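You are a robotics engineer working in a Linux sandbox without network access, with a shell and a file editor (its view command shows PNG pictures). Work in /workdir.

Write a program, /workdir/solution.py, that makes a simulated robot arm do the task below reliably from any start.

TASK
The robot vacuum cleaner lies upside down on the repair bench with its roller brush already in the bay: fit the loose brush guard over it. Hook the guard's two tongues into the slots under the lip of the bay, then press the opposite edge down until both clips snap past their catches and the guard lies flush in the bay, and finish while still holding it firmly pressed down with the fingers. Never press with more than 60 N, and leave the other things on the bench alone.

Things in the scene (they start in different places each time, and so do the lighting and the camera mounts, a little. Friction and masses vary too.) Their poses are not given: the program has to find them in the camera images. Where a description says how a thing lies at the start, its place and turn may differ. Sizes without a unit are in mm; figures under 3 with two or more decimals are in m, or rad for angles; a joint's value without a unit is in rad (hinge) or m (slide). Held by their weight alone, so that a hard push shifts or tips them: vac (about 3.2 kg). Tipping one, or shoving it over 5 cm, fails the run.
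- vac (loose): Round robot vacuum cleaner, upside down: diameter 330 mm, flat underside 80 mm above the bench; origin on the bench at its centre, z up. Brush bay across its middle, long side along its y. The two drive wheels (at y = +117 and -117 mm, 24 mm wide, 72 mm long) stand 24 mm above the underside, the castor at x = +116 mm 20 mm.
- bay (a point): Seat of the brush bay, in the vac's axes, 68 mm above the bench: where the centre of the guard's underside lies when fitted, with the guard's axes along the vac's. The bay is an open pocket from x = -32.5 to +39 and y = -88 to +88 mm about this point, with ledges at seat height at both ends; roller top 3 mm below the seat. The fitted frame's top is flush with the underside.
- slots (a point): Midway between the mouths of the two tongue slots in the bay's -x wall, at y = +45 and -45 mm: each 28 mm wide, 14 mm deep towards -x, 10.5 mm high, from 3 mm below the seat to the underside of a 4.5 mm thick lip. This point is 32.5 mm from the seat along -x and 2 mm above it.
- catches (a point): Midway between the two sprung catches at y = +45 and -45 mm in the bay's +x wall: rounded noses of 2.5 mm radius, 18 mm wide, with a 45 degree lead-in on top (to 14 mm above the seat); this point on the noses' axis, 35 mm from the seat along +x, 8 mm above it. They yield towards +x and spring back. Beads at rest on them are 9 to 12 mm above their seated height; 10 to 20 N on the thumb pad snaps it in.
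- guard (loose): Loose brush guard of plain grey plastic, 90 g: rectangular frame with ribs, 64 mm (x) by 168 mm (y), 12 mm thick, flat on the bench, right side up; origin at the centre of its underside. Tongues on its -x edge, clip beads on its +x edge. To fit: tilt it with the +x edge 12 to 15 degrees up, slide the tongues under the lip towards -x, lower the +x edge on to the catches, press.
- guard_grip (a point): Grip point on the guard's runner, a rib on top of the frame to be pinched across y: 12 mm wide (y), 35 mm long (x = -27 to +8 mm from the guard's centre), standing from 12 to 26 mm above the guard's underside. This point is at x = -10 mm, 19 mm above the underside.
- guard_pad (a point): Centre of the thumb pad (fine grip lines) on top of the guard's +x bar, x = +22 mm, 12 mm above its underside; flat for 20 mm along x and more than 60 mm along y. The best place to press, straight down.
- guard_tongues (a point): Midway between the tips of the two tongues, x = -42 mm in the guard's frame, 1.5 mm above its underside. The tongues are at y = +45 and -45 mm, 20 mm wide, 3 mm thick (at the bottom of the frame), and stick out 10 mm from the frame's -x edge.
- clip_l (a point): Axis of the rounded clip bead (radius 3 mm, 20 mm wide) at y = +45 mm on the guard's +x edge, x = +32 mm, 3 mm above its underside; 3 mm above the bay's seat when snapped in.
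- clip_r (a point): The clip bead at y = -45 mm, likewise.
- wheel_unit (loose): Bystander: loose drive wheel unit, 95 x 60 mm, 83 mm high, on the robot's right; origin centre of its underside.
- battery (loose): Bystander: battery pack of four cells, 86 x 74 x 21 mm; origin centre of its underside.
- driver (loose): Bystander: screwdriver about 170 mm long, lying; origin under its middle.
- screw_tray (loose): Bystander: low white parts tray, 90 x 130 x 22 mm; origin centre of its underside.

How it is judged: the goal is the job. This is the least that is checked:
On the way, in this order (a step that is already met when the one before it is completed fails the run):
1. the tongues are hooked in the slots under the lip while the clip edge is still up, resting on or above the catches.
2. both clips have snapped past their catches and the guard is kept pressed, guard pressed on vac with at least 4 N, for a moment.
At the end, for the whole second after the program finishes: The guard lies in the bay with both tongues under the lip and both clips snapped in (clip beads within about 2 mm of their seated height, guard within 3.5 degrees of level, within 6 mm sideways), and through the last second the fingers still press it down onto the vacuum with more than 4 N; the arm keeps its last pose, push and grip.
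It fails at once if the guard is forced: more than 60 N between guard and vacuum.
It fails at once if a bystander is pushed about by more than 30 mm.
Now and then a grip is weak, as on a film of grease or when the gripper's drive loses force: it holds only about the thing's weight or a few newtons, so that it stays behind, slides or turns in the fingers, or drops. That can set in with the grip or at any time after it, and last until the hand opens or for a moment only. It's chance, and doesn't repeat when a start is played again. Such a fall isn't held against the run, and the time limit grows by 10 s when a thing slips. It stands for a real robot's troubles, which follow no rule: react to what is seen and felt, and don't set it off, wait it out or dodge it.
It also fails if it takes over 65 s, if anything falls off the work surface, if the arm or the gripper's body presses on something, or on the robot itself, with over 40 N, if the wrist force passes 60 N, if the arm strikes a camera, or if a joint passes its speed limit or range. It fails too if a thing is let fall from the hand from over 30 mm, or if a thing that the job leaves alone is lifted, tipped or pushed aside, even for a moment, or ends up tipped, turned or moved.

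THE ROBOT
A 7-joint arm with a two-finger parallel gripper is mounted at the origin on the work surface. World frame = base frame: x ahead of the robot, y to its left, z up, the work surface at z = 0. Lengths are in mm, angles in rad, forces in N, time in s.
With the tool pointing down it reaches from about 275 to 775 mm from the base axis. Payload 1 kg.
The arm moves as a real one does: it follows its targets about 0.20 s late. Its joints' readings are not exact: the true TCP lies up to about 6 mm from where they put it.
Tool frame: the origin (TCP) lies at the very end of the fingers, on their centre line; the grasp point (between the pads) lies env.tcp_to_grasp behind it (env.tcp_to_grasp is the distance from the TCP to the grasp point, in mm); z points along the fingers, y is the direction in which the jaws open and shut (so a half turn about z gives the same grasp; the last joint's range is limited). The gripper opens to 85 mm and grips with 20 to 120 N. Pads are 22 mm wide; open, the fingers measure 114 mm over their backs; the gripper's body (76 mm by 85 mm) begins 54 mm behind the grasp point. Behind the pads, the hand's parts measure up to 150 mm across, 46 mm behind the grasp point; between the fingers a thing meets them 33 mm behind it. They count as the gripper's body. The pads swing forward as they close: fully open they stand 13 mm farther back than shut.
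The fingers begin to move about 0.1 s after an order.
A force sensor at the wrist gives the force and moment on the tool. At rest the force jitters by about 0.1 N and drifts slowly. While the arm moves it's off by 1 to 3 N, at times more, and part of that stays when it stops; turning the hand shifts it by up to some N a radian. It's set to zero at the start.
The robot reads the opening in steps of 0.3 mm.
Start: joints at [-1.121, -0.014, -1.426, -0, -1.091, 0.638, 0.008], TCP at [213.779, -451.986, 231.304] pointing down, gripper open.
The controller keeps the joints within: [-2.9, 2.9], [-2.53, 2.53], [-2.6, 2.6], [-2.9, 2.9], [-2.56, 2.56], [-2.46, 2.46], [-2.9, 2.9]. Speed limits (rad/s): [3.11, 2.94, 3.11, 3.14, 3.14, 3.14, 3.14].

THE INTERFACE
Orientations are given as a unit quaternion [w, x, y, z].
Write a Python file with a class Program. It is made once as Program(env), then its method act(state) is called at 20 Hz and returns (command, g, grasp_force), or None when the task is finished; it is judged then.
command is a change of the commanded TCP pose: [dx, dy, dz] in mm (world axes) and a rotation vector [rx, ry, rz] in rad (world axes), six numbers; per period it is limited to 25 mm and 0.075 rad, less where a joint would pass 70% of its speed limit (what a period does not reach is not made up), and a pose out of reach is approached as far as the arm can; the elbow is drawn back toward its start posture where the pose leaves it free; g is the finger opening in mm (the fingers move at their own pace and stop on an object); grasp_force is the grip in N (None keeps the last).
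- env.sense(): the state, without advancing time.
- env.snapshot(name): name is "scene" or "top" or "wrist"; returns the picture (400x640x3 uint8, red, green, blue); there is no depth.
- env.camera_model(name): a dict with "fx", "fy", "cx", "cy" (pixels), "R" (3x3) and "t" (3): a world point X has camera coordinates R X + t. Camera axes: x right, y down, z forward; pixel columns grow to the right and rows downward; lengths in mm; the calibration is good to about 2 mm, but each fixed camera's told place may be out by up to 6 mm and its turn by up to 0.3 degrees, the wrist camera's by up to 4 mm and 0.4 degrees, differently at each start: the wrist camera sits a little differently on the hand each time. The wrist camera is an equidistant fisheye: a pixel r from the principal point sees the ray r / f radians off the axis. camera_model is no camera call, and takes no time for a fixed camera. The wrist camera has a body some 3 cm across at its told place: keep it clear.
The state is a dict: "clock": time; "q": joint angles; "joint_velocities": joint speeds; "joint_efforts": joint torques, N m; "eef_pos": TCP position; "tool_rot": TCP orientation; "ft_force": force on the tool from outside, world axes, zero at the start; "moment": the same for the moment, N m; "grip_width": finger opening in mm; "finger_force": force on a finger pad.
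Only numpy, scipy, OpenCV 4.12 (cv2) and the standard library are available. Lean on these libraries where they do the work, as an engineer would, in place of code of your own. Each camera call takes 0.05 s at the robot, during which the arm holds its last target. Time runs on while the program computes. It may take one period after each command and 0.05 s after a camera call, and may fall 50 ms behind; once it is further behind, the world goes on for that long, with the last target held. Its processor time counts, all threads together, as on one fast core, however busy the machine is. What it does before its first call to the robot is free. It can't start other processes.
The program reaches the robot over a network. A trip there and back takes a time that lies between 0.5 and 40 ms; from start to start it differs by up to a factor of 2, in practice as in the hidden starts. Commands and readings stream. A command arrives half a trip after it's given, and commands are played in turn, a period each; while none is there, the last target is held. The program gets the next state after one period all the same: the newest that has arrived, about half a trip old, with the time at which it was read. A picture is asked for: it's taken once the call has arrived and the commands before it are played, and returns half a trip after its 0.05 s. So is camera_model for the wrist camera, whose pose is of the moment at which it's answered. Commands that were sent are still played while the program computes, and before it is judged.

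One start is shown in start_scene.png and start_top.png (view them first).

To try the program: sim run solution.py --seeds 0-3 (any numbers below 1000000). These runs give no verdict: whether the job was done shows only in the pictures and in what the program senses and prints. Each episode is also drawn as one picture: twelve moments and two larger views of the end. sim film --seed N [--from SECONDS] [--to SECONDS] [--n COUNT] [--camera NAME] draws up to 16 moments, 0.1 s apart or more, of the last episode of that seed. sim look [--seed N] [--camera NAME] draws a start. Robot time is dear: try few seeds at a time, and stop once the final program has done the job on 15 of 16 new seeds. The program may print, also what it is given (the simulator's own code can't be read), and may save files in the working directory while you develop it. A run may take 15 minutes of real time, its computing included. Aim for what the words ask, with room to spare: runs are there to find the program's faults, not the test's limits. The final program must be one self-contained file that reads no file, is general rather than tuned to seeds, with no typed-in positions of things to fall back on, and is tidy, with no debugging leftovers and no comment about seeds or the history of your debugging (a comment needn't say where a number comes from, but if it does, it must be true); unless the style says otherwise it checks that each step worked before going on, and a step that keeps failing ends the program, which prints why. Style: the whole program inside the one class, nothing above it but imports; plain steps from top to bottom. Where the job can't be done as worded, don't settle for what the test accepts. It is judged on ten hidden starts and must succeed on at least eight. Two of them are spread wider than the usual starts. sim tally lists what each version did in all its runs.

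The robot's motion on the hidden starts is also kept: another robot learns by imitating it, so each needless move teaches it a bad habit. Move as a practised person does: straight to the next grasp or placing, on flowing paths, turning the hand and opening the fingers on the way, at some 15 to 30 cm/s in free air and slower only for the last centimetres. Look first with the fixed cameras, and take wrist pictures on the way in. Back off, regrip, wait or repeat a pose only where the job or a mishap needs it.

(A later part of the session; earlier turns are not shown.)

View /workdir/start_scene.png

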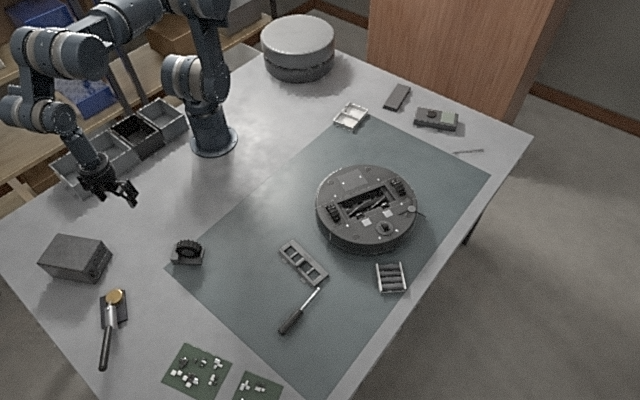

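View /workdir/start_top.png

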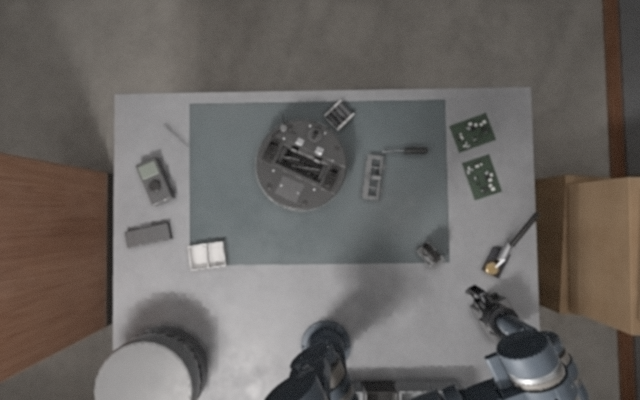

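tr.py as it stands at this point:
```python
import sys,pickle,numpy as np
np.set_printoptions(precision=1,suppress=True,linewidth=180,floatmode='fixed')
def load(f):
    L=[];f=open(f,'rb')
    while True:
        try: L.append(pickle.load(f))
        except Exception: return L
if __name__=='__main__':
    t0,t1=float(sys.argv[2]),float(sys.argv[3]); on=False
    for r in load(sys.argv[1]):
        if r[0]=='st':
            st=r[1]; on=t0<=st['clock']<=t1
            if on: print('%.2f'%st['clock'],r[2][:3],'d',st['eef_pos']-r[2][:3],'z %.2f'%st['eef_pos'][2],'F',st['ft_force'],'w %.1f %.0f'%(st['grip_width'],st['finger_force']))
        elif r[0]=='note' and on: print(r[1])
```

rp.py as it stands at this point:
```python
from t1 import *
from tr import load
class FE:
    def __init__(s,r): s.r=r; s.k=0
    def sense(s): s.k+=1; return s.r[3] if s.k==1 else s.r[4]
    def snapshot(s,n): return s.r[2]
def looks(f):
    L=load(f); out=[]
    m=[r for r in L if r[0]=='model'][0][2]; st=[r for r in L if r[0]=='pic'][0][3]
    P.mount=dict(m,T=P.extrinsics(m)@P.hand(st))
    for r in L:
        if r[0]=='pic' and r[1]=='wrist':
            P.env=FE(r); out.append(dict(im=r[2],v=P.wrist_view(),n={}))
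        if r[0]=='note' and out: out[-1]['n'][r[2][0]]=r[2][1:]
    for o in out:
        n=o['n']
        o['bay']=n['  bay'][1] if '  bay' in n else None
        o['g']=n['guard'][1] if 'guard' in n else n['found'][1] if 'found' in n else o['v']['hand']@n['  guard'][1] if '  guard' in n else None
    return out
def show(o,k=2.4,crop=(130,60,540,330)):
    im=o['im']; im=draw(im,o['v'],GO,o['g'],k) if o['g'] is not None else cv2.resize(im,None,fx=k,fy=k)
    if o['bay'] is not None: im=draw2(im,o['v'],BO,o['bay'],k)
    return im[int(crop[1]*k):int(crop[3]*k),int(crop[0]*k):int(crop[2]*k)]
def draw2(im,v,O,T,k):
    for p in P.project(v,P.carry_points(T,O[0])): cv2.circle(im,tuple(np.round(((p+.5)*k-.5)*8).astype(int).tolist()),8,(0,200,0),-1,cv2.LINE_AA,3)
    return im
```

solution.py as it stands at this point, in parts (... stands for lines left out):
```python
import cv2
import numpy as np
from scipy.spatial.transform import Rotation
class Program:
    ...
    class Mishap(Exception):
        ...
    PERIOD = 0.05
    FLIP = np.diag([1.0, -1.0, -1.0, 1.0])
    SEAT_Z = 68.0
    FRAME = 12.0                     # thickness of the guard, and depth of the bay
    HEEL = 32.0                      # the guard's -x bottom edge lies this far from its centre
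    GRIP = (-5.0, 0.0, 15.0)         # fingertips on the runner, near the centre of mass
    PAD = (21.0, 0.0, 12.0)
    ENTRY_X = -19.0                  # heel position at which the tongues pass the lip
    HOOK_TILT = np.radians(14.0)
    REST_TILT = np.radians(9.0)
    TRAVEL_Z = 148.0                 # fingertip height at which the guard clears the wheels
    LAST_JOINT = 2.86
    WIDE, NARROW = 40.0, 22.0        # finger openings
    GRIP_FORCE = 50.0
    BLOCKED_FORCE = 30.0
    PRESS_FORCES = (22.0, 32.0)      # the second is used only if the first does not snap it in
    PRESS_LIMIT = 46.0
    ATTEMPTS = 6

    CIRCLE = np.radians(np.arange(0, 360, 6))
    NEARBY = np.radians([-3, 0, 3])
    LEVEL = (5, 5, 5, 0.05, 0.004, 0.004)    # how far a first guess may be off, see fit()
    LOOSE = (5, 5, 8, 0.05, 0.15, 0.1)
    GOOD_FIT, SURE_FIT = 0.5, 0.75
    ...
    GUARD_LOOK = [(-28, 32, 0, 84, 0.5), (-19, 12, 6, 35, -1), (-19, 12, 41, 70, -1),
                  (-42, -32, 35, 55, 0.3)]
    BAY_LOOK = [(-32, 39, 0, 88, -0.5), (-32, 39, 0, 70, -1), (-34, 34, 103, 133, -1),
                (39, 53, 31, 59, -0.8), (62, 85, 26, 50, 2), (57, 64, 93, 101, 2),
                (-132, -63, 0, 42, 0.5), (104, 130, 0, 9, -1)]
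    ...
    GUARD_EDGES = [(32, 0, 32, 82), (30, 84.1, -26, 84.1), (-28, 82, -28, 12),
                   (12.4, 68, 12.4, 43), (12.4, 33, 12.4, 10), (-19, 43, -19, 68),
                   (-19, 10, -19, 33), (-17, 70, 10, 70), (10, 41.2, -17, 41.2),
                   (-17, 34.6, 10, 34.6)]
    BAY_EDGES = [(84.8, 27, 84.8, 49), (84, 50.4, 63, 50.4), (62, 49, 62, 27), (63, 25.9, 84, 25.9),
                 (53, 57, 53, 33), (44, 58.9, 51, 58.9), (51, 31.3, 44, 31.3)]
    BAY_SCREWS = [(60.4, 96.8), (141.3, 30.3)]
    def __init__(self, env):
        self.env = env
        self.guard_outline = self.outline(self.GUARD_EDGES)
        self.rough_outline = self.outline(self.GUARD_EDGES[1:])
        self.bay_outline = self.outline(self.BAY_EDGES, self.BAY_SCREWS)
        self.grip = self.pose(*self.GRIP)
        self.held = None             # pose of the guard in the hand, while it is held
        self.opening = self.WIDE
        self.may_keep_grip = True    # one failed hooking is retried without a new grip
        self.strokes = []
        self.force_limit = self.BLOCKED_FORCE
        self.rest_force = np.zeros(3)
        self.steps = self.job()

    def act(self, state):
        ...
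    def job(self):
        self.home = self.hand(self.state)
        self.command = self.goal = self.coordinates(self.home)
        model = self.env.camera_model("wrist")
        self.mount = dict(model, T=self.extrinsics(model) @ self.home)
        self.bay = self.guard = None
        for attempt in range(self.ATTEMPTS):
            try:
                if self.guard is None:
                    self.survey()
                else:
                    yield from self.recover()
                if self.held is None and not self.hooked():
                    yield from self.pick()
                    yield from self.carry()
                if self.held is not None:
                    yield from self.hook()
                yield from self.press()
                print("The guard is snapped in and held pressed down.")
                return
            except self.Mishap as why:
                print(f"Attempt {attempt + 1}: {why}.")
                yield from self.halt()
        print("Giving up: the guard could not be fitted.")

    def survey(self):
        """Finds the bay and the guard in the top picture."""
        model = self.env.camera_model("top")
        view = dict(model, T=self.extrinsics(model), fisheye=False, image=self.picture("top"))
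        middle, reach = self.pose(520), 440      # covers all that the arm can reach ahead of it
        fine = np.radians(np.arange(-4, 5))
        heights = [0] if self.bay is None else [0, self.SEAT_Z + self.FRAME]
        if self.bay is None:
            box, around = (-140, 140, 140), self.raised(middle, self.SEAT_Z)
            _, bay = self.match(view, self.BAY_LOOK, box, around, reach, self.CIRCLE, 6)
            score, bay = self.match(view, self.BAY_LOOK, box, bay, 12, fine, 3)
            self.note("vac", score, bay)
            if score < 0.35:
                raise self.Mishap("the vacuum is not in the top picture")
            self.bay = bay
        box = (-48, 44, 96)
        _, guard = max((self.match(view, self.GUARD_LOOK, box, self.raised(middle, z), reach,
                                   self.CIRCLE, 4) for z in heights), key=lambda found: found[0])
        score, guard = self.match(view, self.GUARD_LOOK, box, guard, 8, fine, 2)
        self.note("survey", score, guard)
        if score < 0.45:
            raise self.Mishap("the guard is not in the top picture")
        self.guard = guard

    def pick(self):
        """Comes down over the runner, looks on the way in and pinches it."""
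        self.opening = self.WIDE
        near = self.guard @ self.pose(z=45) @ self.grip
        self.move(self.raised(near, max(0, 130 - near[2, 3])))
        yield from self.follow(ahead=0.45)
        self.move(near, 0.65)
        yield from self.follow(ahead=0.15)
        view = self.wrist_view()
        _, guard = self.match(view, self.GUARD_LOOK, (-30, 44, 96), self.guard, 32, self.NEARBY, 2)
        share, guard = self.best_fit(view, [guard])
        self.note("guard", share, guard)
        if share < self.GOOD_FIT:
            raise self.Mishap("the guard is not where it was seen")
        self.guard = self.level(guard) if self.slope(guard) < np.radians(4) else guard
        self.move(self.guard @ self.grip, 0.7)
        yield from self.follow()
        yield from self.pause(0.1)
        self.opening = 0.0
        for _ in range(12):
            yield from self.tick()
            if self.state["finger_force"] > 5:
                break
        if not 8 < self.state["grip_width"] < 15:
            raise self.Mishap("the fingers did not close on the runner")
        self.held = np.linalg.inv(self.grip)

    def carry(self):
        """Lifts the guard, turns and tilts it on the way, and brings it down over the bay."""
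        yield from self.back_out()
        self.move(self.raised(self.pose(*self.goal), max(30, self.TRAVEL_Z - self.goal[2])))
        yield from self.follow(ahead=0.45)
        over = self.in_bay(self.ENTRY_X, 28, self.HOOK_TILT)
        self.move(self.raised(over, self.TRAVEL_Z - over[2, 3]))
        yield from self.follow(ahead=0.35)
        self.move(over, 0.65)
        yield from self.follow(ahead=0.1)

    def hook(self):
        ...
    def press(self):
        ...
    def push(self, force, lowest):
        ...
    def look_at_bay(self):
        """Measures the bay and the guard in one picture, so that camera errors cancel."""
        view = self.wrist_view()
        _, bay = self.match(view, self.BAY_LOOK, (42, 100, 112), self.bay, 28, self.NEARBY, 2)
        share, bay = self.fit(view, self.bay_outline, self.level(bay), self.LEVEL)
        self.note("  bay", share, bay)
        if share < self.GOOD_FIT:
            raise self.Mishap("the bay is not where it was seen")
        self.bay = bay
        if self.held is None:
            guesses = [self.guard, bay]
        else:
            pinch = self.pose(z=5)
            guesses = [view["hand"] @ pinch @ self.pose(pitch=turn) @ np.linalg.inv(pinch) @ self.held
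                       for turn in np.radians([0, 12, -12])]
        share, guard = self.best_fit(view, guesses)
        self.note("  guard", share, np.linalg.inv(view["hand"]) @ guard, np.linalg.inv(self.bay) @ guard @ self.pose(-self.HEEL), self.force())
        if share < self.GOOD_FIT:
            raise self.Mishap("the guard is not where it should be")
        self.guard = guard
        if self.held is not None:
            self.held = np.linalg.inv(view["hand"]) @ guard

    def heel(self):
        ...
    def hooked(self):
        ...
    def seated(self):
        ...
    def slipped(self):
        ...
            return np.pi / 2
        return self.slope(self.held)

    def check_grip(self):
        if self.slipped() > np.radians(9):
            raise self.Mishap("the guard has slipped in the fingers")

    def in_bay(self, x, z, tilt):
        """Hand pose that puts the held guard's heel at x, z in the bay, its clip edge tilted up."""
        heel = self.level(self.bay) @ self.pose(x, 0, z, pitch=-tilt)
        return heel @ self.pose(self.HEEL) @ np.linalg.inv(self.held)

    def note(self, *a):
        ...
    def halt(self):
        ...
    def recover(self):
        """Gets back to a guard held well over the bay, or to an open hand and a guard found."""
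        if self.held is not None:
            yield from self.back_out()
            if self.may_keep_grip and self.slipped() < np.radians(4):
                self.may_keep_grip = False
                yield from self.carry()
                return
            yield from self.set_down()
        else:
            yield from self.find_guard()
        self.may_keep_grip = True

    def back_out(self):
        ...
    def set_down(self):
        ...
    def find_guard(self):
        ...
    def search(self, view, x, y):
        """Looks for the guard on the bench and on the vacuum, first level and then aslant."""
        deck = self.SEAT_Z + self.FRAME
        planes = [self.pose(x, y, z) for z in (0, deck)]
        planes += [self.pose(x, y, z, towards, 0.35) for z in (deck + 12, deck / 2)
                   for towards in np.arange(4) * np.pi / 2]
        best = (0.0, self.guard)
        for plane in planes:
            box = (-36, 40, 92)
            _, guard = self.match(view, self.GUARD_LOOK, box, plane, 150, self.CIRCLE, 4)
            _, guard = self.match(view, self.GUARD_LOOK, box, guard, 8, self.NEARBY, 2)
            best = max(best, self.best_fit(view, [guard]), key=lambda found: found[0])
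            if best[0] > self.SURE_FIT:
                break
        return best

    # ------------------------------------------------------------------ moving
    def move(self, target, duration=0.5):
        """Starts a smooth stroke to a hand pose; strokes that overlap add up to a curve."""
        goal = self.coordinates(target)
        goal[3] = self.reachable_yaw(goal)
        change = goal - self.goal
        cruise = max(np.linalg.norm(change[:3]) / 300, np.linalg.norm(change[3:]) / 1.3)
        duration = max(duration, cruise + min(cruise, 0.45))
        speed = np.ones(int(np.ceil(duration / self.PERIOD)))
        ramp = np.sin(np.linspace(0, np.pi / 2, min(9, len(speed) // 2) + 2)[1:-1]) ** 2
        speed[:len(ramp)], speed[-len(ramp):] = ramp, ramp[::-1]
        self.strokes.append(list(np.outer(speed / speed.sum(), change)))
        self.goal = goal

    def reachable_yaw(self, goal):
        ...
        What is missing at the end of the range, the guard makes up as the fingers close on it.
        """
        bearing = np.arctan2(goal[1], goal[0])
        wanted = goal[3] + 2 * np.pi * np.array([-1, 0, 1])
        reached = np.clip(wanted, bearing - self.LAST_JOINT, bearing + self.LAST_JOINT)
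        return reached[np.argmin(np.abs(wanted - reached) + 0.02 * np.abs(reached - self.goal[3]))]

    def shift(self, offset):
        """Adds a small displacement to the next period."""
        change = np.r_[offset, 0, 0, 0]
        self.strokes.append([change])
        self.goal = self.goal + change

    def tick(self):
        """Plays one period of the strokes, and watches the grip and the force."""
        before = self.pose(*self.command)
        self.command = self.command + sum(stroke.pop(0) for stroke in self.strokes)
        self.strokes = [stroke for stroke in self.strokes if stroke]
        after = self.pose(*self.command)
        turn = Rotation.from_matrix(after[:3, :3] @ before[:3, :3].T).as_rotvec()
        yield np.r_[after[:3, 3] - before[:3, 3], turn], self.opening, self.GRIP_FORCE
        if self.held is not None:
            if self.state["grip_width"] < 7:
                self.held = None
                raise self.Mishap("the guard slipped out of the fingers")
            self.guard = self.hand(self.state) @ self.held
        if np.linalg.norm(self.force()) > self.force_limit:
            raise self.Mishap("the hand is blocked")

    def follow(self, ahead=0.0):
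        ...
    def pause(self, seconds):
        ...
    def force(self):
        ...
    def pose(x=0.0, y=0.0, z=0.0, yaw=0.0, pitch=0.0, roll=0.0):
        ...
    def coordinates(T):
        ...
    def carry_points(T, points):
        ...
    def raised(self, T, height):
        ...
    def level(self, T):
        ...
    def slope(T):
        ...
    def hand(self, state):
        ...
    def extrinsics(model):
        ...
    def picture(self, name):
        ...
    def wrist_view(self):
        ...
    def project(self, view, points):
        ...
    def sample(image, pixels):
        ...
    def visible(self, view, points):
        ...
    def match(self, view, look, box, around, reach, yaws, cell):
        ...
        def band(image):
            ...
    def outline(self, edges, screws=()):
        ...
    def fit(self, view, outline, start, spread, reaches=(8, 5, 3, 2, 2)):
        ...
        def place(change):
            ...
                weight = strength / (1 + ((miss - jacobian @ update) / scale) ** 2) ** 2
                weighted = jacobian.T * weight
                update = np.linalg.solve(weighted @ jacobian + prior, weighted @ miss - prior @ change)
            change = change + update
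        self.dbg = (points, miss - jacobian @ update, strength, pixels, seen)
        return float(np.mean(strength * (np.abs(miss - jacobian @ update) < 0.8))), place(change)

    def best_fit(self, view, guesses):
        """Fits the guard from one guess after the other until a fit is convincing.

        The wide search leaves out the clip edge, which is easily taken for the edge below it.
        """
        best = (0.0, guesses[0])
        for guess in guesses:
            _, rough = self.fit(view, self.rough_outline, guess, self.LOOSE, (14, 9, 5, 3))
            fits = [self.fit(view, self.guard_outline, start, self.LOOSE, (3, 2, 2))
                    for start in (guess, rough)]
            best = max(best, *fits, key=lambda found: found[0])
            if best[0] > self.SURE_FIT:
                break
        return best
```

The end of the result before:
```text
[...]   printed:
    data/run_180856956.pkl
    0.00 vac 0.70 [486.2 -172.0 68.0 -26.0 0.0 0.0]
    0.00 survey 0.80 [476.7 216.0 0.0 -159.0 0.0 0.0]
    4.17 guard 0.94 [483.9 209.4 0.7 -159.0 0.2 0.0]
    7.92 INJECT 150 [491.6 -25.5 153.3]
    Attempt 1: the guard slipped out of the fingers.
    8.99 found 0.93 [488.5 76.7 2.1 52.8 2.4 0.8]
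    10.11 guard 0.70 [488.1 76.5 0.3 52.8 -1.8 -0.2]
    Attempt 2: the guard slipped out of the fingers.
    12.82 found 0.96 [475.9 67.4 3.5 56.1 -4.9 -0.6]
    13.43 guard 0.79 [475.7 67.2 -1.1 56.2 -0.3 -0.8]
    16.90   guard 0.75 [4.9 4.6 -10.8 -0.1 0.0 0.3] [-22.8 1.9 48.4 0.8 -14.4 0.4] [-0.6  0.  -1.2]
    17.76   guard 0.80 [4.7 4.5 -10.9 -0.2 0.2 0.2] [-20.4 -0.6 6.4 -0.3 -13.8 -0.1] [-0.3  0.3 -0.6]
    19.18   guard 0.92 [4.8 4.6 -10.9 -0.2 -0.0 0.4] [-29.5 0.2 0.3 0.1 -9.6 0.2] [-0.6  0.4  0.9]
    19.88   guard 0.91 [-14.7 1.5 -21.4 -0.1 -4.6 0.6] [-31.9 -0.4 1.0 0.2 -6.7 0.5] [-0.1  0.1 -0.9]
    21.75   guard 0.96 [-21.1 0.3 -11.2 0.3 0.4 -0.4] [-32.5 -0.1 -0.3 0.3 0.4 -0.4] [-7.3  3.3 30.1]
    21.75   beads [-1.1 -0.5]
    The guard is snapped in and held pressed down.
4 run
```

```bash
cd /workdir; python3 tr.py data/run_180857131.pkl 3.3 5.3 | awk 'NR%2'; echo; python3 tr.py data/run_180856956.pkl 4.9 5.8; echo; python3 tr.py data/run_180856956.pkl 9.9 14.7; python3 -c "
from rp import *
A=looks('data/run_180856956.pkl'); B=looks('data/run_180857131.pkl')
save('a.png',tile([show(o,1.5,(0,0,640,400)) for o in (A[0],A[2],A[3],A[4],B[3],B[4])],2))"
```

View /workdir/a.png

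```text
3.32 [565.0 -61.5  18.1] d [-1.3  1.7  4.3] z 22.39 F [ 0.0  1.2 -0.2] w 40.1 0
3.42 [565.0 -61.5  18.1] d [-0.6  0.7  1.6] z 19.68 F [ 0.2  1.2 -0.1] w 40.1 0
3.52 [565.0 -61.5  18.1] d [-0.0  0.2  1.2] z 19.27 F [-0.3  1.4  0.1] w 35.4 0
3.62 [565.0 -61.5  18.1] d [ 0.2 -0.1  1.2] z 19.29 F [-0.1  1.6  0.1] w 20.4 0
3.72 [565.0 -61.5  18.4] d [ 0.6 -0.2  1.0] z 19.43 F [-1.8  2.6 12.5] w 10.2 54
3.82 [565.0 -61.5  22.8] d [ 0.6 -0.2 -3.3] z 19.45 F [-1.9  2.5 13.7] w 10.2 54
3.92 [565.0 -61.5  35.0] d [  0.6  -0.3 -15.7] z 19.28 F [-0.2  1.3 -1.0] w 11.5 16
4.02 [565.0 -61.5  55.9] d [  0.3  -0.2 -36.6] z 19.29 F [1.4 1.4 0.1] w 11.8 4
4.12 [565.0 -61.5  83.0] d [ -4.5   0.3 -58.9] z 24.14 F [-0.6  1.2 -1.7] w 11.8 3
4.22 [564.9 -61.2  97.1] d [ -3.6  -0.1 -54.5] z 42.61 F [-0.7  1.9 -1.2] w 3.7 0
4.32 [564.9 -61.2  97.1] d [ -0.2  -0.6 -27.1] z 70.06 F [-0.3  2.3 -0.4] w 0.0 0
4.42 [564.9 -61.2 100.3] d [ 4.0 -1.0 -8.5] z 91.85 F [0.3 1.3 1.4] w 12.1 0
4.52 [566.5 -59.1 115.1] d [  1.4  -3.0 -17.1] z 98.02 F [-0.0  1.3  0.5] w 27.0 0
4.62 [572.6 -50.6 142.1] d [ -8.5 -11.2 -43.3] z 98.78 F [-0.5  1.1 -1.0] w 39.8 0
4.72 [581.8 -37.9 166.7] d [-18.7 -23.2 -58.8] z 107.99 F [-0.4  0.3 -1.9] w 40.1 0
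4.82 [587.9 -29.4 178.0] d [-19.3 -26.4 -48.4] z 129.57 F [-0.1  0.4 -0.6] w 40.1 0
4.92 [589.5 -27.2 180.0] d [-10.9 -19.0 -23.6] z 156.39 F [0.5 1.5 0.6] w 40.1 0
5.02 [589.5 -27.2 180.0] d [ -2.0 -10.0  -3.4] z 176.57 F [0.7 1.8 1.3] w 40.1 0
5.18 found 0.91 [556.8 -65.4 3.6 -131.2 -4.9 0.9]
5.23 [587.8 -29.1 176.4] d [ 1.2 -0.3  4.6] z 180.92 F [-0.3  1.5  0.1] w 40.1 0

4.92 [488.6 211.2  15.7] d [-1.7  0.2  4.5] z 20.26 F [ 0.9 -2.6 -0.3] w 40.1 0
4.97 [488.6 211.2  15.7] d [-1.2 -0.2  2.7] z 18.38 F [ 0.1 -2.5  0.0] w 40.1 0
5.03 [488.6 211.2  15.7] d [-0.8 -0.3  1.7] z 17.44 F [ 0.4 -2.5  0.5] w 40.1 0
5.08 [488.6 211.2  15.7] d [-0.3 -0.3  1.4] z 17.12 F [ 0.6 -2.7  0.9] w 40.1 0
5.12 [488.6 211.2  15.7] d [ 0.1 -0.2  1.3] z 17.06 F [ 0.5 -2.5  0.7] w 35.4 0
5.17 [488.6 211.2  15.7] d [ 0.3 -0.2  1.4] z 17.08 F [ 0.6 -2.6  0.6] w 28.0 0
5.22 [488.6 211.2  15.7] d [ 0.4 -0.2  1.4] z 17.09 F [ 0.6 -2.9  0.6] w 20.4 0
5.28 [488.6 211.2  16.1] d [ 0.5 -0.1  1.0] z 17.12 F [ 0.3 -2.9  1.6] w 13.1 12
5.33 [488.6 211.2  17.5] d [ 0.7 -0.1 -0.2] z 17.24 F [-1.9 -3.2 15.2] w 10.5 55
5.38 [488.6 211.2  20.5] d [ 0.7 -0.1 -3.3] z 17.24 F [-2.1 -2.7 16.5] w 10.5 55
5.42 [488.6 211.2  25.6] d [ 0.7 -0.1 -8.3] z 17.25 F [-1.9 -2.8 16.5] w 10.5 55
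5.47 [488.6 211.2  32.9] d [  0.7  -0.1 -15.7] z 17.24 F [-2.1 -2.7 16.5] w 10.5 55
5.53 [488.6 211.2  42.6] d [  0.7  -0.1 -25.3] z 17.24 F [-2.0 -2.8 16.4] w 10.5 55
5.58 [488.6 211.2  54.2] d [  0.7  -0.1 -36.9] z 17.30 F [ 1.7 -1.5  2.7] w 10.5 53
5.62 [488.6 211.2  67.5] d [ -1.0  -0.8 -49.3] z 18.19 F [ 0.9 -2.2 -2.6] w 10.5 52
5.67 [488.6 211.2  81.9] d [ -3.7  -2.0 -60.3] z 21.61 F [-0.1 -3.0 -3.1] w 10.5 52
5.72 [488.6 211.1  96.2] d [ -4.9  -2.4 -67.4] z 28.80 F [-0.5 -2.9 -3.0] w 10.5 52
5.78 [488.6 210.4 109.5] d [ -4.1  -1.4 -69.9] z 39.58 F [-0.1 -2.8 -2.0] w 10.5 52

9.94 [487.7  74.3  74.2] d [ -5.9 -18.3  48.9] z 123.13 F [-2.3 -0.4  0.7] w 40.1 0
9.99 [487.7  74.3  68.3] d [ -2.7 -11.5  46.7] z 115.06 F [-1.2 -0.1  1.4] w 40.1 0
10.11 guard 0.70 [488.1 76.5 0.3 52.8 -1.8 -0.2]
10.04 [487.7  74.2  64.3] d [-0.3 -6.5 41.9] z 106.23 F [-1.3 -0.6  1.0] w 40.1 0
10.16 [487.6  74.2  61.5] d [ 0.1 -1.8 22.7] z 84.19 F [-2.5 -2.1 -0.1] w 40.1 0
10.21 [487.5  74.1  59.0] d [-1.2 -1.5 18.1] z 77.08 F [-2.7 -1.8 -0.4] w 40.1 0
10.26 [487.3  74.0  55.6] d [-1.3 -1.3 16.6] z 72.19 F [-2.7 -1.7  0.4] w 40.1 0
10.31 [487.1  73.8  51.0] d [-0.5 -1.0 17.8] z 68.81 F [-2.9 -1.4  0.1] w 40.1 0
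10.36 [486.7  73.6  45.3] d [ 0.7 -0.7 20.9] z 66.16 F [-2.7 -1.5  0.2] w 40.1 0
10.41 [486.4  73.4  38.8] d [ 1.9 -0.3 24.8] z 63.56 F [-2.5 -1.4  0.3] w 40.1 0
10.46 [486.0  73.2  32.4] d [ 2.7  0.1 28.1] z 60.45 F [-2.3 -1.8  1.0] w 40.1 0
10.51 [485.7  73.0  26.6] d [ 3.2  0.3 29.8] z 56.46 F [-2.5 -1.7  1.8] w 40.1 0
10.56 [485.5  72.8  22.0] d [ 3.2  0.3 29.5] z 51.46 F [-2.2 -1.2  1.1] w 40.1 0
10.61 [485.3  72.7  18.7] d [ 2.8  0.4 26.9] z 45.59 F [-2.5 -1.4  0.9] w 40.1 0
10.66 [485.2  72.6  16.6] d [ 1.8  0.5 22.7] z 39.30 F [-2.6 -0.9  0.2] w 40.1 0
10.71 [485.1  72.6  15.6] d [ 0.8  0.4 17.6] z 33.16 F [-2.0 -1.4  0.2] w 40.1 0
10.76 [485.1  72.5  15.3] d [-0.2 -0.0 12.4] z 27.72 F [-2.2 -1.6  0.2] w 40.1 0
10.81 [485.1  72.5  15.3] d [-0.8 -0.4  8.0] z 23.35 F [-2.4 -1.5  0.0] w 40.1 0
10.86 [485.1  72.5  15.3] d [-1.1 -0.6  4.9] z 20.23 F [-2.3 -1.6 -0.2] w 40.1 0
10.91 [485.1  72.5  15.3] d [-1.0 -0.7  3.0] z 18.31 F [-2.8 -1.5 -0.0] w 40.1 0
10.96 [485.1  72.5  15.3] d [-0.6 -0.6  2.0] z 17.34 F [-2.7 -1.6  0.4] w 40.1 0
11.01 [485.1  72.5  15.3] d [-0.1 -0.5  1.6] z 16.98 F [-2.6 -1.4  0.4] w 40.1 0
11.06 [485.1  72.5  15.3] d [ 0.4 -0.4  1.5] z 16.87 F [-2.8 -1.5  0.2] w 35.4 0
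11.11 [485.1  72.5  15.3] d [ 0.6 -0.3  1.5] z 16.82 F [-2.7 -1.5  0.5] w 28.0 0
11.16 [485.1  72.5  15.3] d [ 0.8 -0.3  1.4] z 16.72 F [-1.5 -3.3  2.2] w 20.4 1
11.21 [485.1  72.5  15.3] d [ 0.8 -0.3  1.3] z 16.63 F [-2.1 -1.8  1.2] w 12.8 0
11.26 [485.1  72.5  15.7] d [ 1.0 -0.2  1.0] z 16.76 F [-4.7 -2.1 17.8] w 10.5 54
11.31 [485.1  72.5  17.1] d [ 1.0 -0.3 -0.4] z 16.75 F [-4.9 -1.8 19.0] w 10.5 54
11.36 [485.1  72.5  20.2] d [ 1.0 -0.2 -3.4] z 16.76 F [-4.8 -1.9 18.8] w 10.5 54
11.41 [485.1  72.5  25.2] d [ 1.1 -0.3 -8.6] z 16.68 F [-0.1 -1.9  1.3] w 10.5 51
11.46 [485.1  72.5  32.6] d [  1.0  -0.3 -16.0] z 16.59 F [-2.6 -2.1 -0.4] w 10.5 52
11.51 [485.1  72.5  42.3] d [  1.0  -0.3 -25.7] z 16.59 F [-2.3 -1.8 -0.4] w 11.5 19
11.56 [485.1  72.5  54.0] d [  0.6  -0.3 -37.2] z 16.73 F [-1.4 -1.3 -0.9] w 11.5 18
11.61 [485.1  72.5  67.3] d [ -2.2  -0.7 -49.2] z 18.12 F [-1.9 -1.4 -1.5] w 11.5 16
11.66 [485.1  72.5  81.7] d [ -4.9  -0.9 -59.4] z 22.29 F [-3.5 -2.0 -2.1] w 11.5 16
11.71 [485.1  72.3  96.1] d [ -5.5  -0.7 -66.0] z 30.01 F [-3.1 -1.8 -2.2] w 11.5 15
11.76 [485.1  71.2 109.4] d [ -4.3   0.6 -68.4] z 40.96 F [-2.2 -1.9 -0.8] w 11.5 13
11.81 [485.2  68.9 121.1] d [ -2.5   3.2 -66.8] z 54.27 F [-2.2 -2.0 -1.0] w 11.5 8
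11.86 [485.2  68.9 121.1] d [ -0.6   3.3 -52.2] z 68.90 F [-2.7 -1.6  0.5] w 6.0 0
11.91 [485.2  68.9 121.1] d [  1.1   3.1 -37.4] z 83.69 F [-3.2 -1.6  0.5] w 0.3 0
11.96 [485.2  68.9 121.1] d [  2.4   2.4 -23.6] z 97.51 F [-3.0 -1.3  1.3] w 0.0 0
12.01 [485.2  68.9 121.4] d [  3.5   1.7 -12.7] z 108.72 F [-2.8 -1.9  1.9] w 4.7 0
12.06 [485.2  68.9 122.8] d [ 4.1  1.0 -6.7] z 116.05 F [-2.2 -1.3  1.9] w 12.1 0
12.11 [484.8  68.5 125.9] d [ 4.0  0.9 -6.3] z 119.60 F [-2.7 -1.8  1.5] w 19.7 0
12.16 [483.2  66.9 131.5] d [  4.1   2.1 -11.0] z 120.57 F [-2.2 -1.9  0.7] w 27.0 0
12.21 [480.2  63.7 139.8] d [  5.5   5.0 -19.2] z 120.54 F [-2.4 -1.9  0.8] w 34.6 0
12.26 [475.6  58.8 149.6] d [  8.6   9.5 -28.7] z 120.91 F [-2.3 -1.4 -0.2] w 39.8 0
12.31 [469.9  52.9 159.6] d [ 13.0  14.9 -36.8] z 122.75 F [-2.5 -1.4 -0.2] w 40.1 0
12.36 [464.1  46.9 168.3] d [ 17.1  19.7 -41.5] z 126.77 F [-2.3 -0.8 -0.4] w 40.1 0
12.41 [459.6  42.1 174.4] d [ 19.7  22.3 -41.3] z 133.12 F [-1.3 -1.5 -0.1] w 40.1 0
12.46 [456.5  38.9 178.0] d [ 20.0  22.2 -36.5] z 141.43 F [-2.3 -0.9 -0.0] w 40.1 0
12.51 [455.0  37.3 179.6] d [ 18.1  19.5 -28.9] z 150.63 F [-2.6 -1.8  0.1] w 40.1 0
12.56 [454.5  36.8 180.0] d [ 14.7  15.3 -20.4] z 159.60 F [-2.0 -1.7  1.2] w 40.1 0
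12.61 [454.5  36.8 180.0] d [ 11.3  10.9 -12.3] z 167.72 F [-3.0 -1.7  0.5] w 40.1 0
12.66 [454.5  36.8 180.0] d [ 8.7  7.3 -5.7] z 174.30 F [-2.4 -1.6  0.7] w 40.1 0
12.71 [454.5  36.8 180.0] d [ 6.8  4.7 -1.1] z 178.91 F [-2.0 -1.9  0.5] w 40.1 0
12.82 found 0.96 [475.9 67.4 3.5 56.1 -4.9 -0.6]
12.76 [454.8  37.1 179.3] d [5.3 2.8 2.2] z 181.58 F [-2.2 -1.4  0.6] w 40.1 0
12.87 [455.5  38.3 176.4] d [2.2 0.2 6.0] z 182.36 F [-2.0 -1.3  0.1] w 40.1 0
12.92 [457.0  40.5 169.5] d [-0.4 -2.2 12.0] z 181.54 F [-2.4 -1.5  0.3] w 40.1 0
12.97 [459.3  43.9 158.3] d [-3.5 -5.8 22.4] z 180.68 F [-2.1 -1.7  0.4] w 40.1 0
13.02 [462.1  48.1 143.1] d [ -7.3 -10.1  36.3] z 179.44 F [-1.9 -1.5  1.1] w 40.1 0
13.07 [464.9  52.3 126.0] d [-10.8 -14.6  50.9] z 176.94 F [-3.0 -1.5  1.6] w 40.1 0
13.12 [467.2  55.7 109.4] d [-11.2 -17.4  63.0] z 172.40 F [-3.6 -2.2  1.9] w 40.1 0
13.17 [468.7  57.9  94.8] d [ -9.6 -17.0  70.5] z 165.24 F [-2.0 -2.1  2.2] w 40.1 0
13.22 [469.5  59.0  83.1] d [ -7.6 -14.7  72.3] z 155.48 F [-2.2 -1.4  2.6] w 40.1 0
13.27 [469.7  59.3  74.7] d [ -5.5 -11.6  68.4] z 143.06 F [-1.9 -1.8  1.4] w 40.1 0
13.32 [469.7  59.3  68.8] d [-4.0 -8.6 60.0] z 128.80 F [-2.0 -2.0  1.0] w 40.1 0
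13.43 guard 0.79 [475.7 67.2 -1.1 56.2 -0.3 -0.8]
13.37 [469.7  59.4  64.8] d [-3.3 -6.2 49.4] z 114.20 F [-2.5 -1.5 -0.1] w 40.1 0
13.48 [469.8  59.4  62.0] d [-3.7 -3.2 24.5] z 86.48 F [-2.0 -1.3 -1.3] w 40.1 0
13.53 [469.9  59.6  59.4] d [-3.6 -2.6 19.9] z 79.30 F [-3.2 -1.7 -1.3] w 40.1 0
13.58 [470.2  59.9  55.9] d [-2.8 -2.2 18.7] z 74.62 F [-3.1 -1.9 -0.8] w 40.1 0
13.63 [470.5  60.2  51.0] d [-1.6 -2.3 20.3] z 71.30 F [-2.6 -1.5  0.3] w 40.1 0
13.68 [470.9  60.7  45.1] d [-0.8 -2.7 23.3] z 68.40 F [-2.5 -1.8 -0.2] w 40.1 0
13.73 [471.3  61.2  38.4] d [-0.4 -3.0 27.0] z 65.36 F [-2.4 -1.9 -0.3] w 40.1 0
13.78 [471.8  61.7  31.6] d [-0.5 -2.5 30.0] z 61.65 F [-2.1 -1.8  0.7] w 40.1 0
13.83 [472.2  62.2  25.7] d [-1.1 -2.5 30.9] z 56.61 F [-2.2 -1.7  1.1] w 40.1 0
13.88 [472.5  62.6  20.9] d [-2.3 -2.9 29.3] z 50.16 F [-2.5 -1.8  0.7] w 40.1 0
13.93 [472.7  62.8  17.4] d [-3.6 -2.8 25.5] z 42.88 F [-2.6 -1.0  0.6] w 40.1 0
13.98 [472.9  63.0  15.2] d [-4.2 -2.3 20.6] z 35.86 F [-2.7 -1.2 -0.3] w 40.1 0
14.03 [472.9  63.1  14.2] d [-4.1 -1.7 15.4] z 29.57 F [-2.6 -1.0 -0.2] w 40.1 0
14.08 [473.0  63.1  13.9] d [-3.7 -1.2 10.3] z 24.19 F [-2.7 -1.3  0.1] w 40.1 0
14.13 [473.0  63.1  13.9] d [-2.9 -0.8  6.1] z 20.04 F [-2.2 -1.1 -0.8] w 40.1 0
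14.18 [473.0  63.1  13.9] d [-2.2 -0.6  3.3] z 17.22 F [-2.2 -2.0 -0.2] w 40.1 0
14.23 [473.0  63.1  13.9] d [-1.7 -0.4  1.7] z 15.60 F [-2.4 -1.7  0.4] w 40.1 0
14.28 [473.0  63.1  13.9] d [-1.1 -0.3  1.0] z 14.89 F [-2.2 -1.7  0.4] w 40.1 0
14.33 [473.0  63.1  13.9] d [-0.5 -0.3  0.8] z 14.74 F [-2.2 -1.7  0.3] w 40.1 0
14.38 [473.0  63.1  13.9] d [-0.1 -0.3  0.9] z 14.87 F [-2.2 -1.6  0.3] w 35.4 0
14.43 [473.0  63.1  13.9] d [ 0.2 -0.3  1.1] z 15.02 F [-2.2 -1.4  0.5] w 28.0 0
14.48 [473.0  63.1  13.9] d [ 0.4 -0.4  1.2] z 15.13 F [-0.8 -3.3  1.4] w 20.4 1
14.53 [473.0  63.1  13.9] d [ 0.5 -0.4  1.2] z 15.17 F [-1.9 -1.7  0.6] w 12.8 0
14.58 [473.0  63.1  14.3] d [ 0.8 -0.4  1.1] z 15.39 F [-1.9 -1.6 -0.7] w 10.5 51
14.63 [473.0  63.1  15.7] d [ 0.8 -0.3 -0.3] z 15.36 F [-2.2 -1.8  3.7] w 10.5 52
14.68 [473.0  63.1  18.8] d [ 0.8 -0.3 -3.4] z 15.36 F [-2.7 -1.6  6.6] w 10.5 52
```

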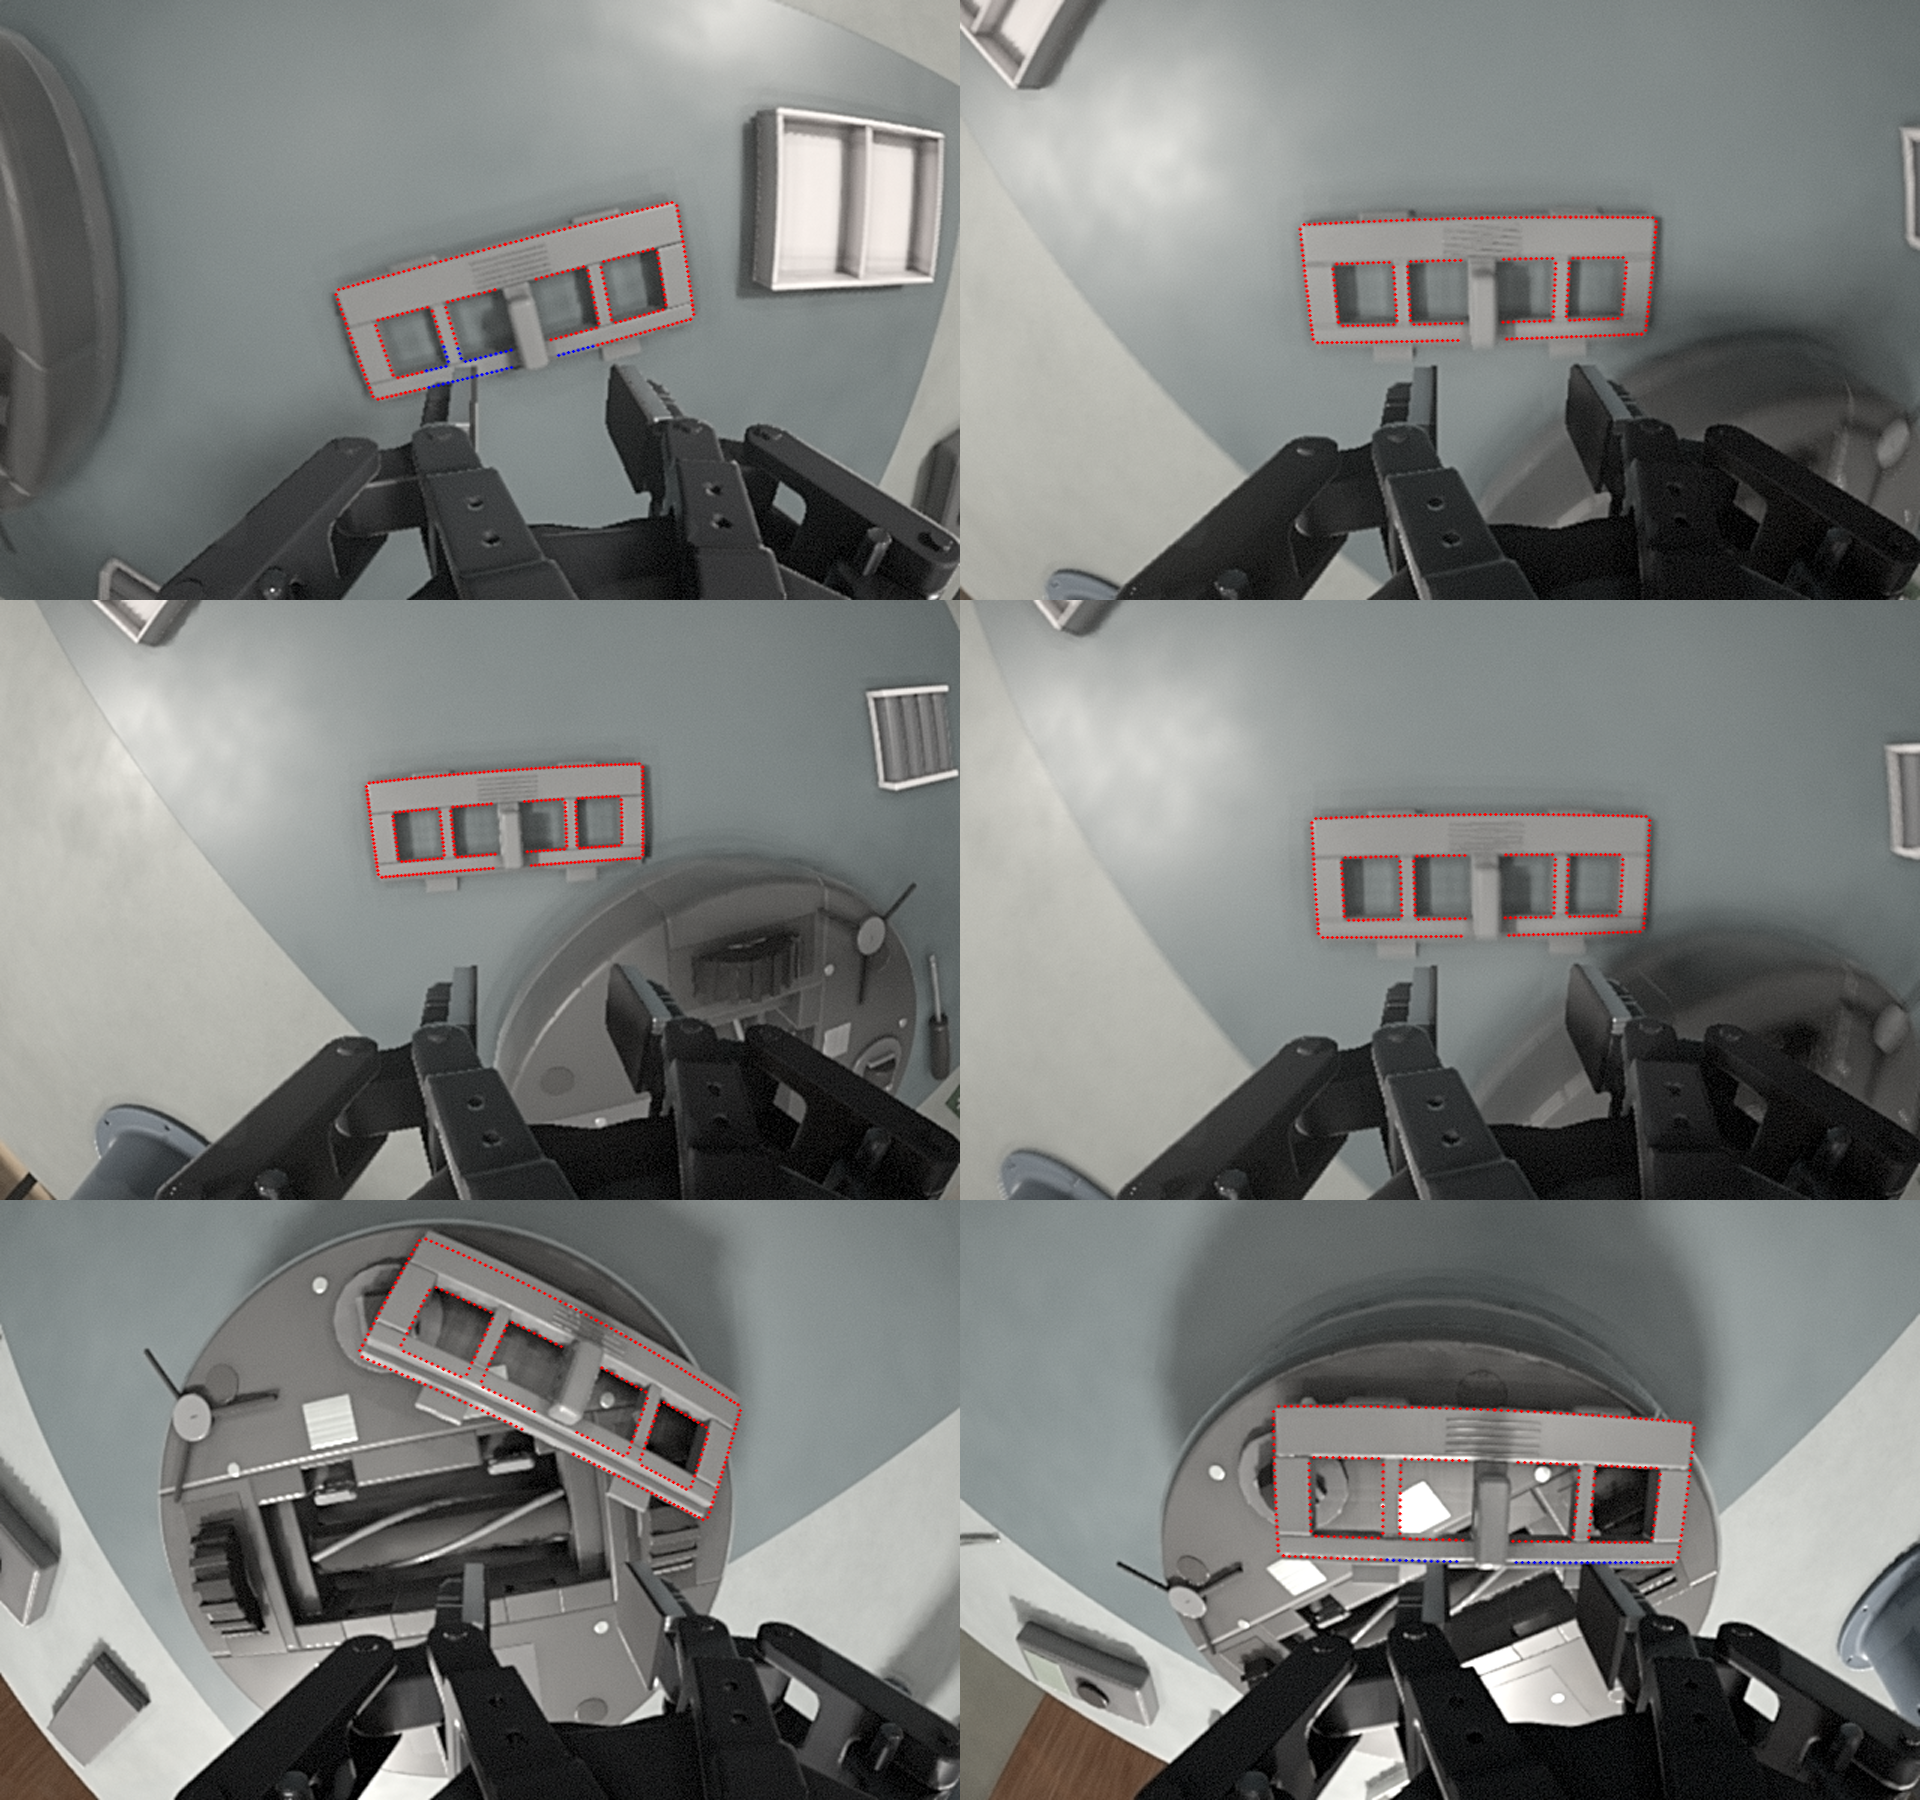

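```bash
cd /workdir; cat > t3.py <<'E'
from tr import *
import glob
for f in sorted(glob.glob(sys.argv[1])):
    L=load(f); ev=[]; zg=None
    for i,r in enumerate(L):
        if r[0]=='pic': dt=r[4]['clock']-r[3]['clock']; v=(r[4]['eef_pos']-r[3]['eef_pos'])/dt
        if r[0]=='note' and r[2][0]=='guard': g=(r[2][2][2,3],v[2],dt); zg=None; ev=[]
        if r[0]=='st' and zg is None and r[1]['finger_force']>30: zg=r[1]['eef_pos'][2]
        if r[0]=='note' and r[2][0]=='  bay': ev.append((r[2][2][2,3],v[2],dt))
        if r[0]=='note' and r[2][0]=='  guard' and len(ev)==1: h=r[2][2][2,3]
    e=g[0]-(zg+h)
    print(f[-9:-4],'guard err %.1f v %.0f dt %.3f -> %.0f ms'%(e,g[1],g[2],1000*e/g[1]),' bay',' '.join('%.1f@%.0f'%(a-ev[2][0],b) for a,b,c in ev[:2]))
E
python3 t3.py 'data/run_1[78][089]*'
```

```text
64449 guard err -0.0 v -129 dt 0.067 -> 0 ms  bay -0.5@-87 -0.3@-5
66818 guard err 0.1 v -133 dt 0.067 -> -1 ms  bay -0.2@-83 -0.5@-10
66866 guard err -0.0 v -137 dt 0.067 -> 0 ms  bay 0.1@-82 -0.2@-17
67925 guard err -0.4 v -123 dt 0.067 -> 3 ms  bay -0.7@-68 -0.2@-11
13015 guard err -1.1 v -134 dt 0.067 -> 8 ms  bay -0.1@-65 -0.4@-23
13175 guard err -1.3 v -127 dt 0.067 -> 10 ms  bay -0.5@-62 -0.2@-22
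13747 guard err 0.4 v -133 dt 0.067 -> -3 ms  bay -0.6@-67 -0.1@-11
15295 guard err 4.4 v -136 dt 0.067 -> -32 ms  bay 0.6@-82 -0.1@-6
67661 guard err 0.0 v 4 dt 0.067 -> 2 ms  bay -0.2@-53 -0.1@-15
87520 guard err -0.4 v -142 dt 0.067 -> 3 ms  bay -0.5@-82 -0.2@-10
05450 guard err 0.1 v -127 dt 0.067 -> -1 ms  bay -0.6@-73 -0.2@-19
07974 guard err -1.4 v -143 dt 0.067 -> 9 ms  bay -1.2@-95 -0.4@-15
56603 guard err -0.3 v -65 dt 0.067 -> 5 ms  bay 0.1@-60 -0.3@-6
56956 guard err -5.7 v -262 dt 0.067 -> 22 ms  bay -2.1@-112 -0.0@-9
57131 guard err -0.3 v -11 dt 0.058 -> 32 ms  bay -0.3@-56 -0.2@-6
57973 guard err 2.5 v -17 dt 0.067 -> -149 ms  bay -0.5@-51 -0.2@-10
```

```bash
cd /workdir; python3 - <<'E'
s=open('solution.py').read()
def rep(a,b):
    global s
    assert s.count(a)==1,(a,s.count(a)); s=s.replace(a,b)
a=s.index("    def pick(self)"); b=s.index("    def carry(self)")
s=s[:a]+'''    def pick(self):
        """Comes down over the runner, looks on the way in and pinches it."""
        self.opening = self.WIDE
        near = self.over_runner(58)
        self.move(self.raised(near, max(0, 130 - near[2, 3])))
        yield from self.follow(ahead=0.45)
        self.move(near, 0.65)
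        yield from self.follow(ahead=0.2)
        self.move(self.over_runner(30), 0.6)
        yield from self.pause(0.3)
        view = self.wrist_view()
        both_ways = np.r_[self.NEARBY, self.NEARBY + np.pi]
        _, guard = self.match(view, self.GUARD_LOOK, (-32, 40, 96), self.guard, 32, both_ways, 2)
        share, guard = self.best_fit(view, [guard])
        self.note("guard", share, guard)
        if share < self.GOOD_FIT or guard[:3, 0] @ self.guard[:3, 0] < 0:
            raise self.Mishap("the guard does not lie as it was seen")
        self.guard = self.level(guard) if self.slope(guard) < np.radians(4) else guard
        self.move(self.over_runner(30), 0.35)
        self.move(self.over_runner(0), 0.55)
        yield from self.follow()
        yield from self.pause(0.1)
        self.opening = 0.0
        for _ in range(12):
            yield from self.tick()
            if self.state["finger_force"] > 5 and self.state["grip_width"] < 13.5:
                break
        if not 8 < self.state["grip_width"] < 15:
            raise self.Mishap("the fingers did not close on the runner")
        self.held = np.linalg.inv(self.pose(*self.GRIP))

'''+s[b:]
rep("        self.grip = self.pose(*self.GRIP)\n","")
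rep('''    def in_bay(self''','''    def over_runner(self, height):
        """Hand pose that far above the grip on the guard's runner."""
        return self.guard @ self.pose(z=height) @ self.pose(*self.GRIP)

    def in_bay(self''')
rep('''                print(f"Attempt {attempt + 1}: {why}.")
                yield from self.halt()
''','''                print(f"Attempt {attempt + 1}: {why}.")
''')
rep('''        if self.held is not None:
            yield from self.back_out()
''','''        yield from self.halt()
        if self.held is not None:
            yield from self.back_out()
''')
rep('''            guesses = [self.guard, bay]
''','''            share, guard = self.best_fit(view, [self.guard, bay], enough=1.0)
''')
rep('''np.radians([0, 12, -12])]
        share, guard = self.best_fit(view, guesses)
''','''np.radians([0, 12, -12, 24, -24, 36])]
            share, guard = self.best_fit(view, guesses)
''')
rep('''            raise self.Mishap("the guard is not where it should be")''','''            self.may_keep_grip = False
            raise self.Mishap("the guard is not where it should be")''')
rep("def best_fit(self, view, guesses):","def best_fit(self, view, guesses, enough=SURE_FIT):")
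rep("            if best[0] > self.SURE_FIT:\n                break\n        return best\n\n    # ---","            if best[0] > self.SURE_FIT:\n                break\n        return best\n\n    # ---")
s=s[:s.rindex("self.SURE_FIT")]+"enough"+s[s.rindex("self.SURE_FIT")+13:]
rep("0.5, 0.75","0.5, 0.68")
rep("GRIP_FORCE = 50.0","GRIP_FORCE = 40.0")
rep("            self.guard = guard\n        else:","            self.guard = self.level(guard) if self.slope(guard) < np.radians(7) else guard\n        else:")
rep('''        cruise = max(np.linalg.norm(change[:3]) / 300, np.linalg.norm(change[3:]) / 1.3)
''','''        last_joint = change[3] - np.arctan2(goal[1], goal[0]) + np.arctan2(self.goal[1], self.goal[0])
        cruise = max(np.linalg.norm(change[:3]) / 300, np.linalg.norm(change[3:]) / 1.3,
                     abs(last_joint) / 1.7)
''')
rep("before = self.pose(*self.command)","before = self.within_reach(self.command)")
rep("after = self.pose(*self.command)","after = self.within_reach(self.command)")
rep('''    def shift(self''','''    def within_reach(self, command):
        """The pose of a command, kept to the ring that the arm can reach."""
        radius = np.hypot(*command[:2])
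        return self.pose(*command[:2] * np.clip(radius, 285, 770) / radius, *command[2:])

    def shift(self''')
open('solution.py','w').write(s)
E
cat > t4.py <<'E'
from rp import *
def tv(im,m): return dict(m,T=P.extrinsics(m),fisheye=False,image=np.log(cv2.cvtColor(im,cv2.COLOR_RGB2GRAY).astype(np.float32)+20))
box=(-48,44,96)
for d in starts():
    v=tv(*d['top'])
    s,G=P.match(v,P.GUARD_LOOK,box,P.pose(520),440,P.CIRCLE,4)
    yaw=P.coordinates(G)[3]
    sf,_=P.match(v,P.GUARD_LOOK,box,G,16,np.pi+np.radians([-3,0,3]),4)
    s2,_=P.match(v,P.GUARD_LOOK,box,G,12,np.radians(np.arange(-4,5)),2); sf2,_=P.match(v,P.GUARD_LOOK,box,G,12,np.pi+np.radians(np.arange(-4,5)),2)
    v['image']=v['image'].copy(); u=P.project(v,G[:3,3]); cv2.circle(v['image'],(int(u[0]),int(u[1])),28,float(np.median(v['image'][int(u[1])-35:int(u[1])+35,int(u[0])-35:int(u[0])+35])),-1)
    so,_=P.match(v,P.GUARD_LOOK,box,P.pose(520),440,P.CIRCLE,4)
    print('%.2f flip %.2f | fine %.2f flip %.2f | other %.2f'%(s,sf,s2,sf2,so))
for f in sorted(glob.glob('data/run_1[78][089]*')):
    for o in looks(f):
        if 'guard' in o['n']:
            print(['%.2f'%P.match(o['v'],P.GUARD_LOOK,(-32,40,96),o['g']@P.pose(0,0,3),32,P.NEARBY+k,2)[0] for k in (0,np.pi)],end=' ')
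E
python3 t4.py
```

```text
0.87 flip 0.79 | fine 0.88 flip 0.81 | other 0.53
0.88 flip 0.80 | fine 0.88 flip 0.80 | other 0.53
0.83 flip 0.75 | fine 0.86 flip 0.78 | other 0.57
0.80 flip 0.75 | fine 0.84 flip 0.76 | other 0.54
0.84 flip 0.78 | fine 0.86 flip 0.80 | other 0.54
0.79 flip 0.74 | fine 0.82 flip 0.73 | other 0.53
0.86 flip 0.77 | fine 0.87 flip 0.80 | other 0.53
0.84 flip 0.76 | fine 0.84 flip 0.77 | other 0.53
0.85 flip 0.79 | fine 0.87 flip 0.80 | other 0.54
0.82 flip 0.72 | fine 0.83 flip 0.73 | other 0.53
0.83 flip 0.80 | fine 0.88 flip 0.80 | other 0.54
0.83 flip 0.75 | fine 0.83 flip 0.77 | other 0.54
0.79 flip 0.75 | fine 0.82 flip 0.76 | other 0.52
0.78 flip 0.73 | fine 0.84 flip 0.74 | other 0.52
0.83 flip 0.73 | fine 0.84 flip 0.75 | other 0.54
0.76 flip 0.70 | fine 0.79 flip 0.71 | other 0.53
['0.79', '0.65'] ['0.75', '0.61'] ['0.71', '0.52'] ['0.78', '0.68'] ['0.75', '0.63'] ['0.73', '0.63'] ['0.80', '0.66'] ['0.78', '0.65'] ['0.75', '0.61'] ['0.80', '0.69'] ['0.80', '0.67'] ['0.76', '0.63'] ['0.68', '0.50'] ['0.71', '0.70'] ['0.84', '0.79'] ['0.73', '0.62'] ['0.78', '0.73'] ['0.77', '0.71'] ['0.79', '0.73'] ['0.82', '0.78'] ['0.49', '0.42'] ['0.78', '0.64'] ['0.79', '0.72']
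```

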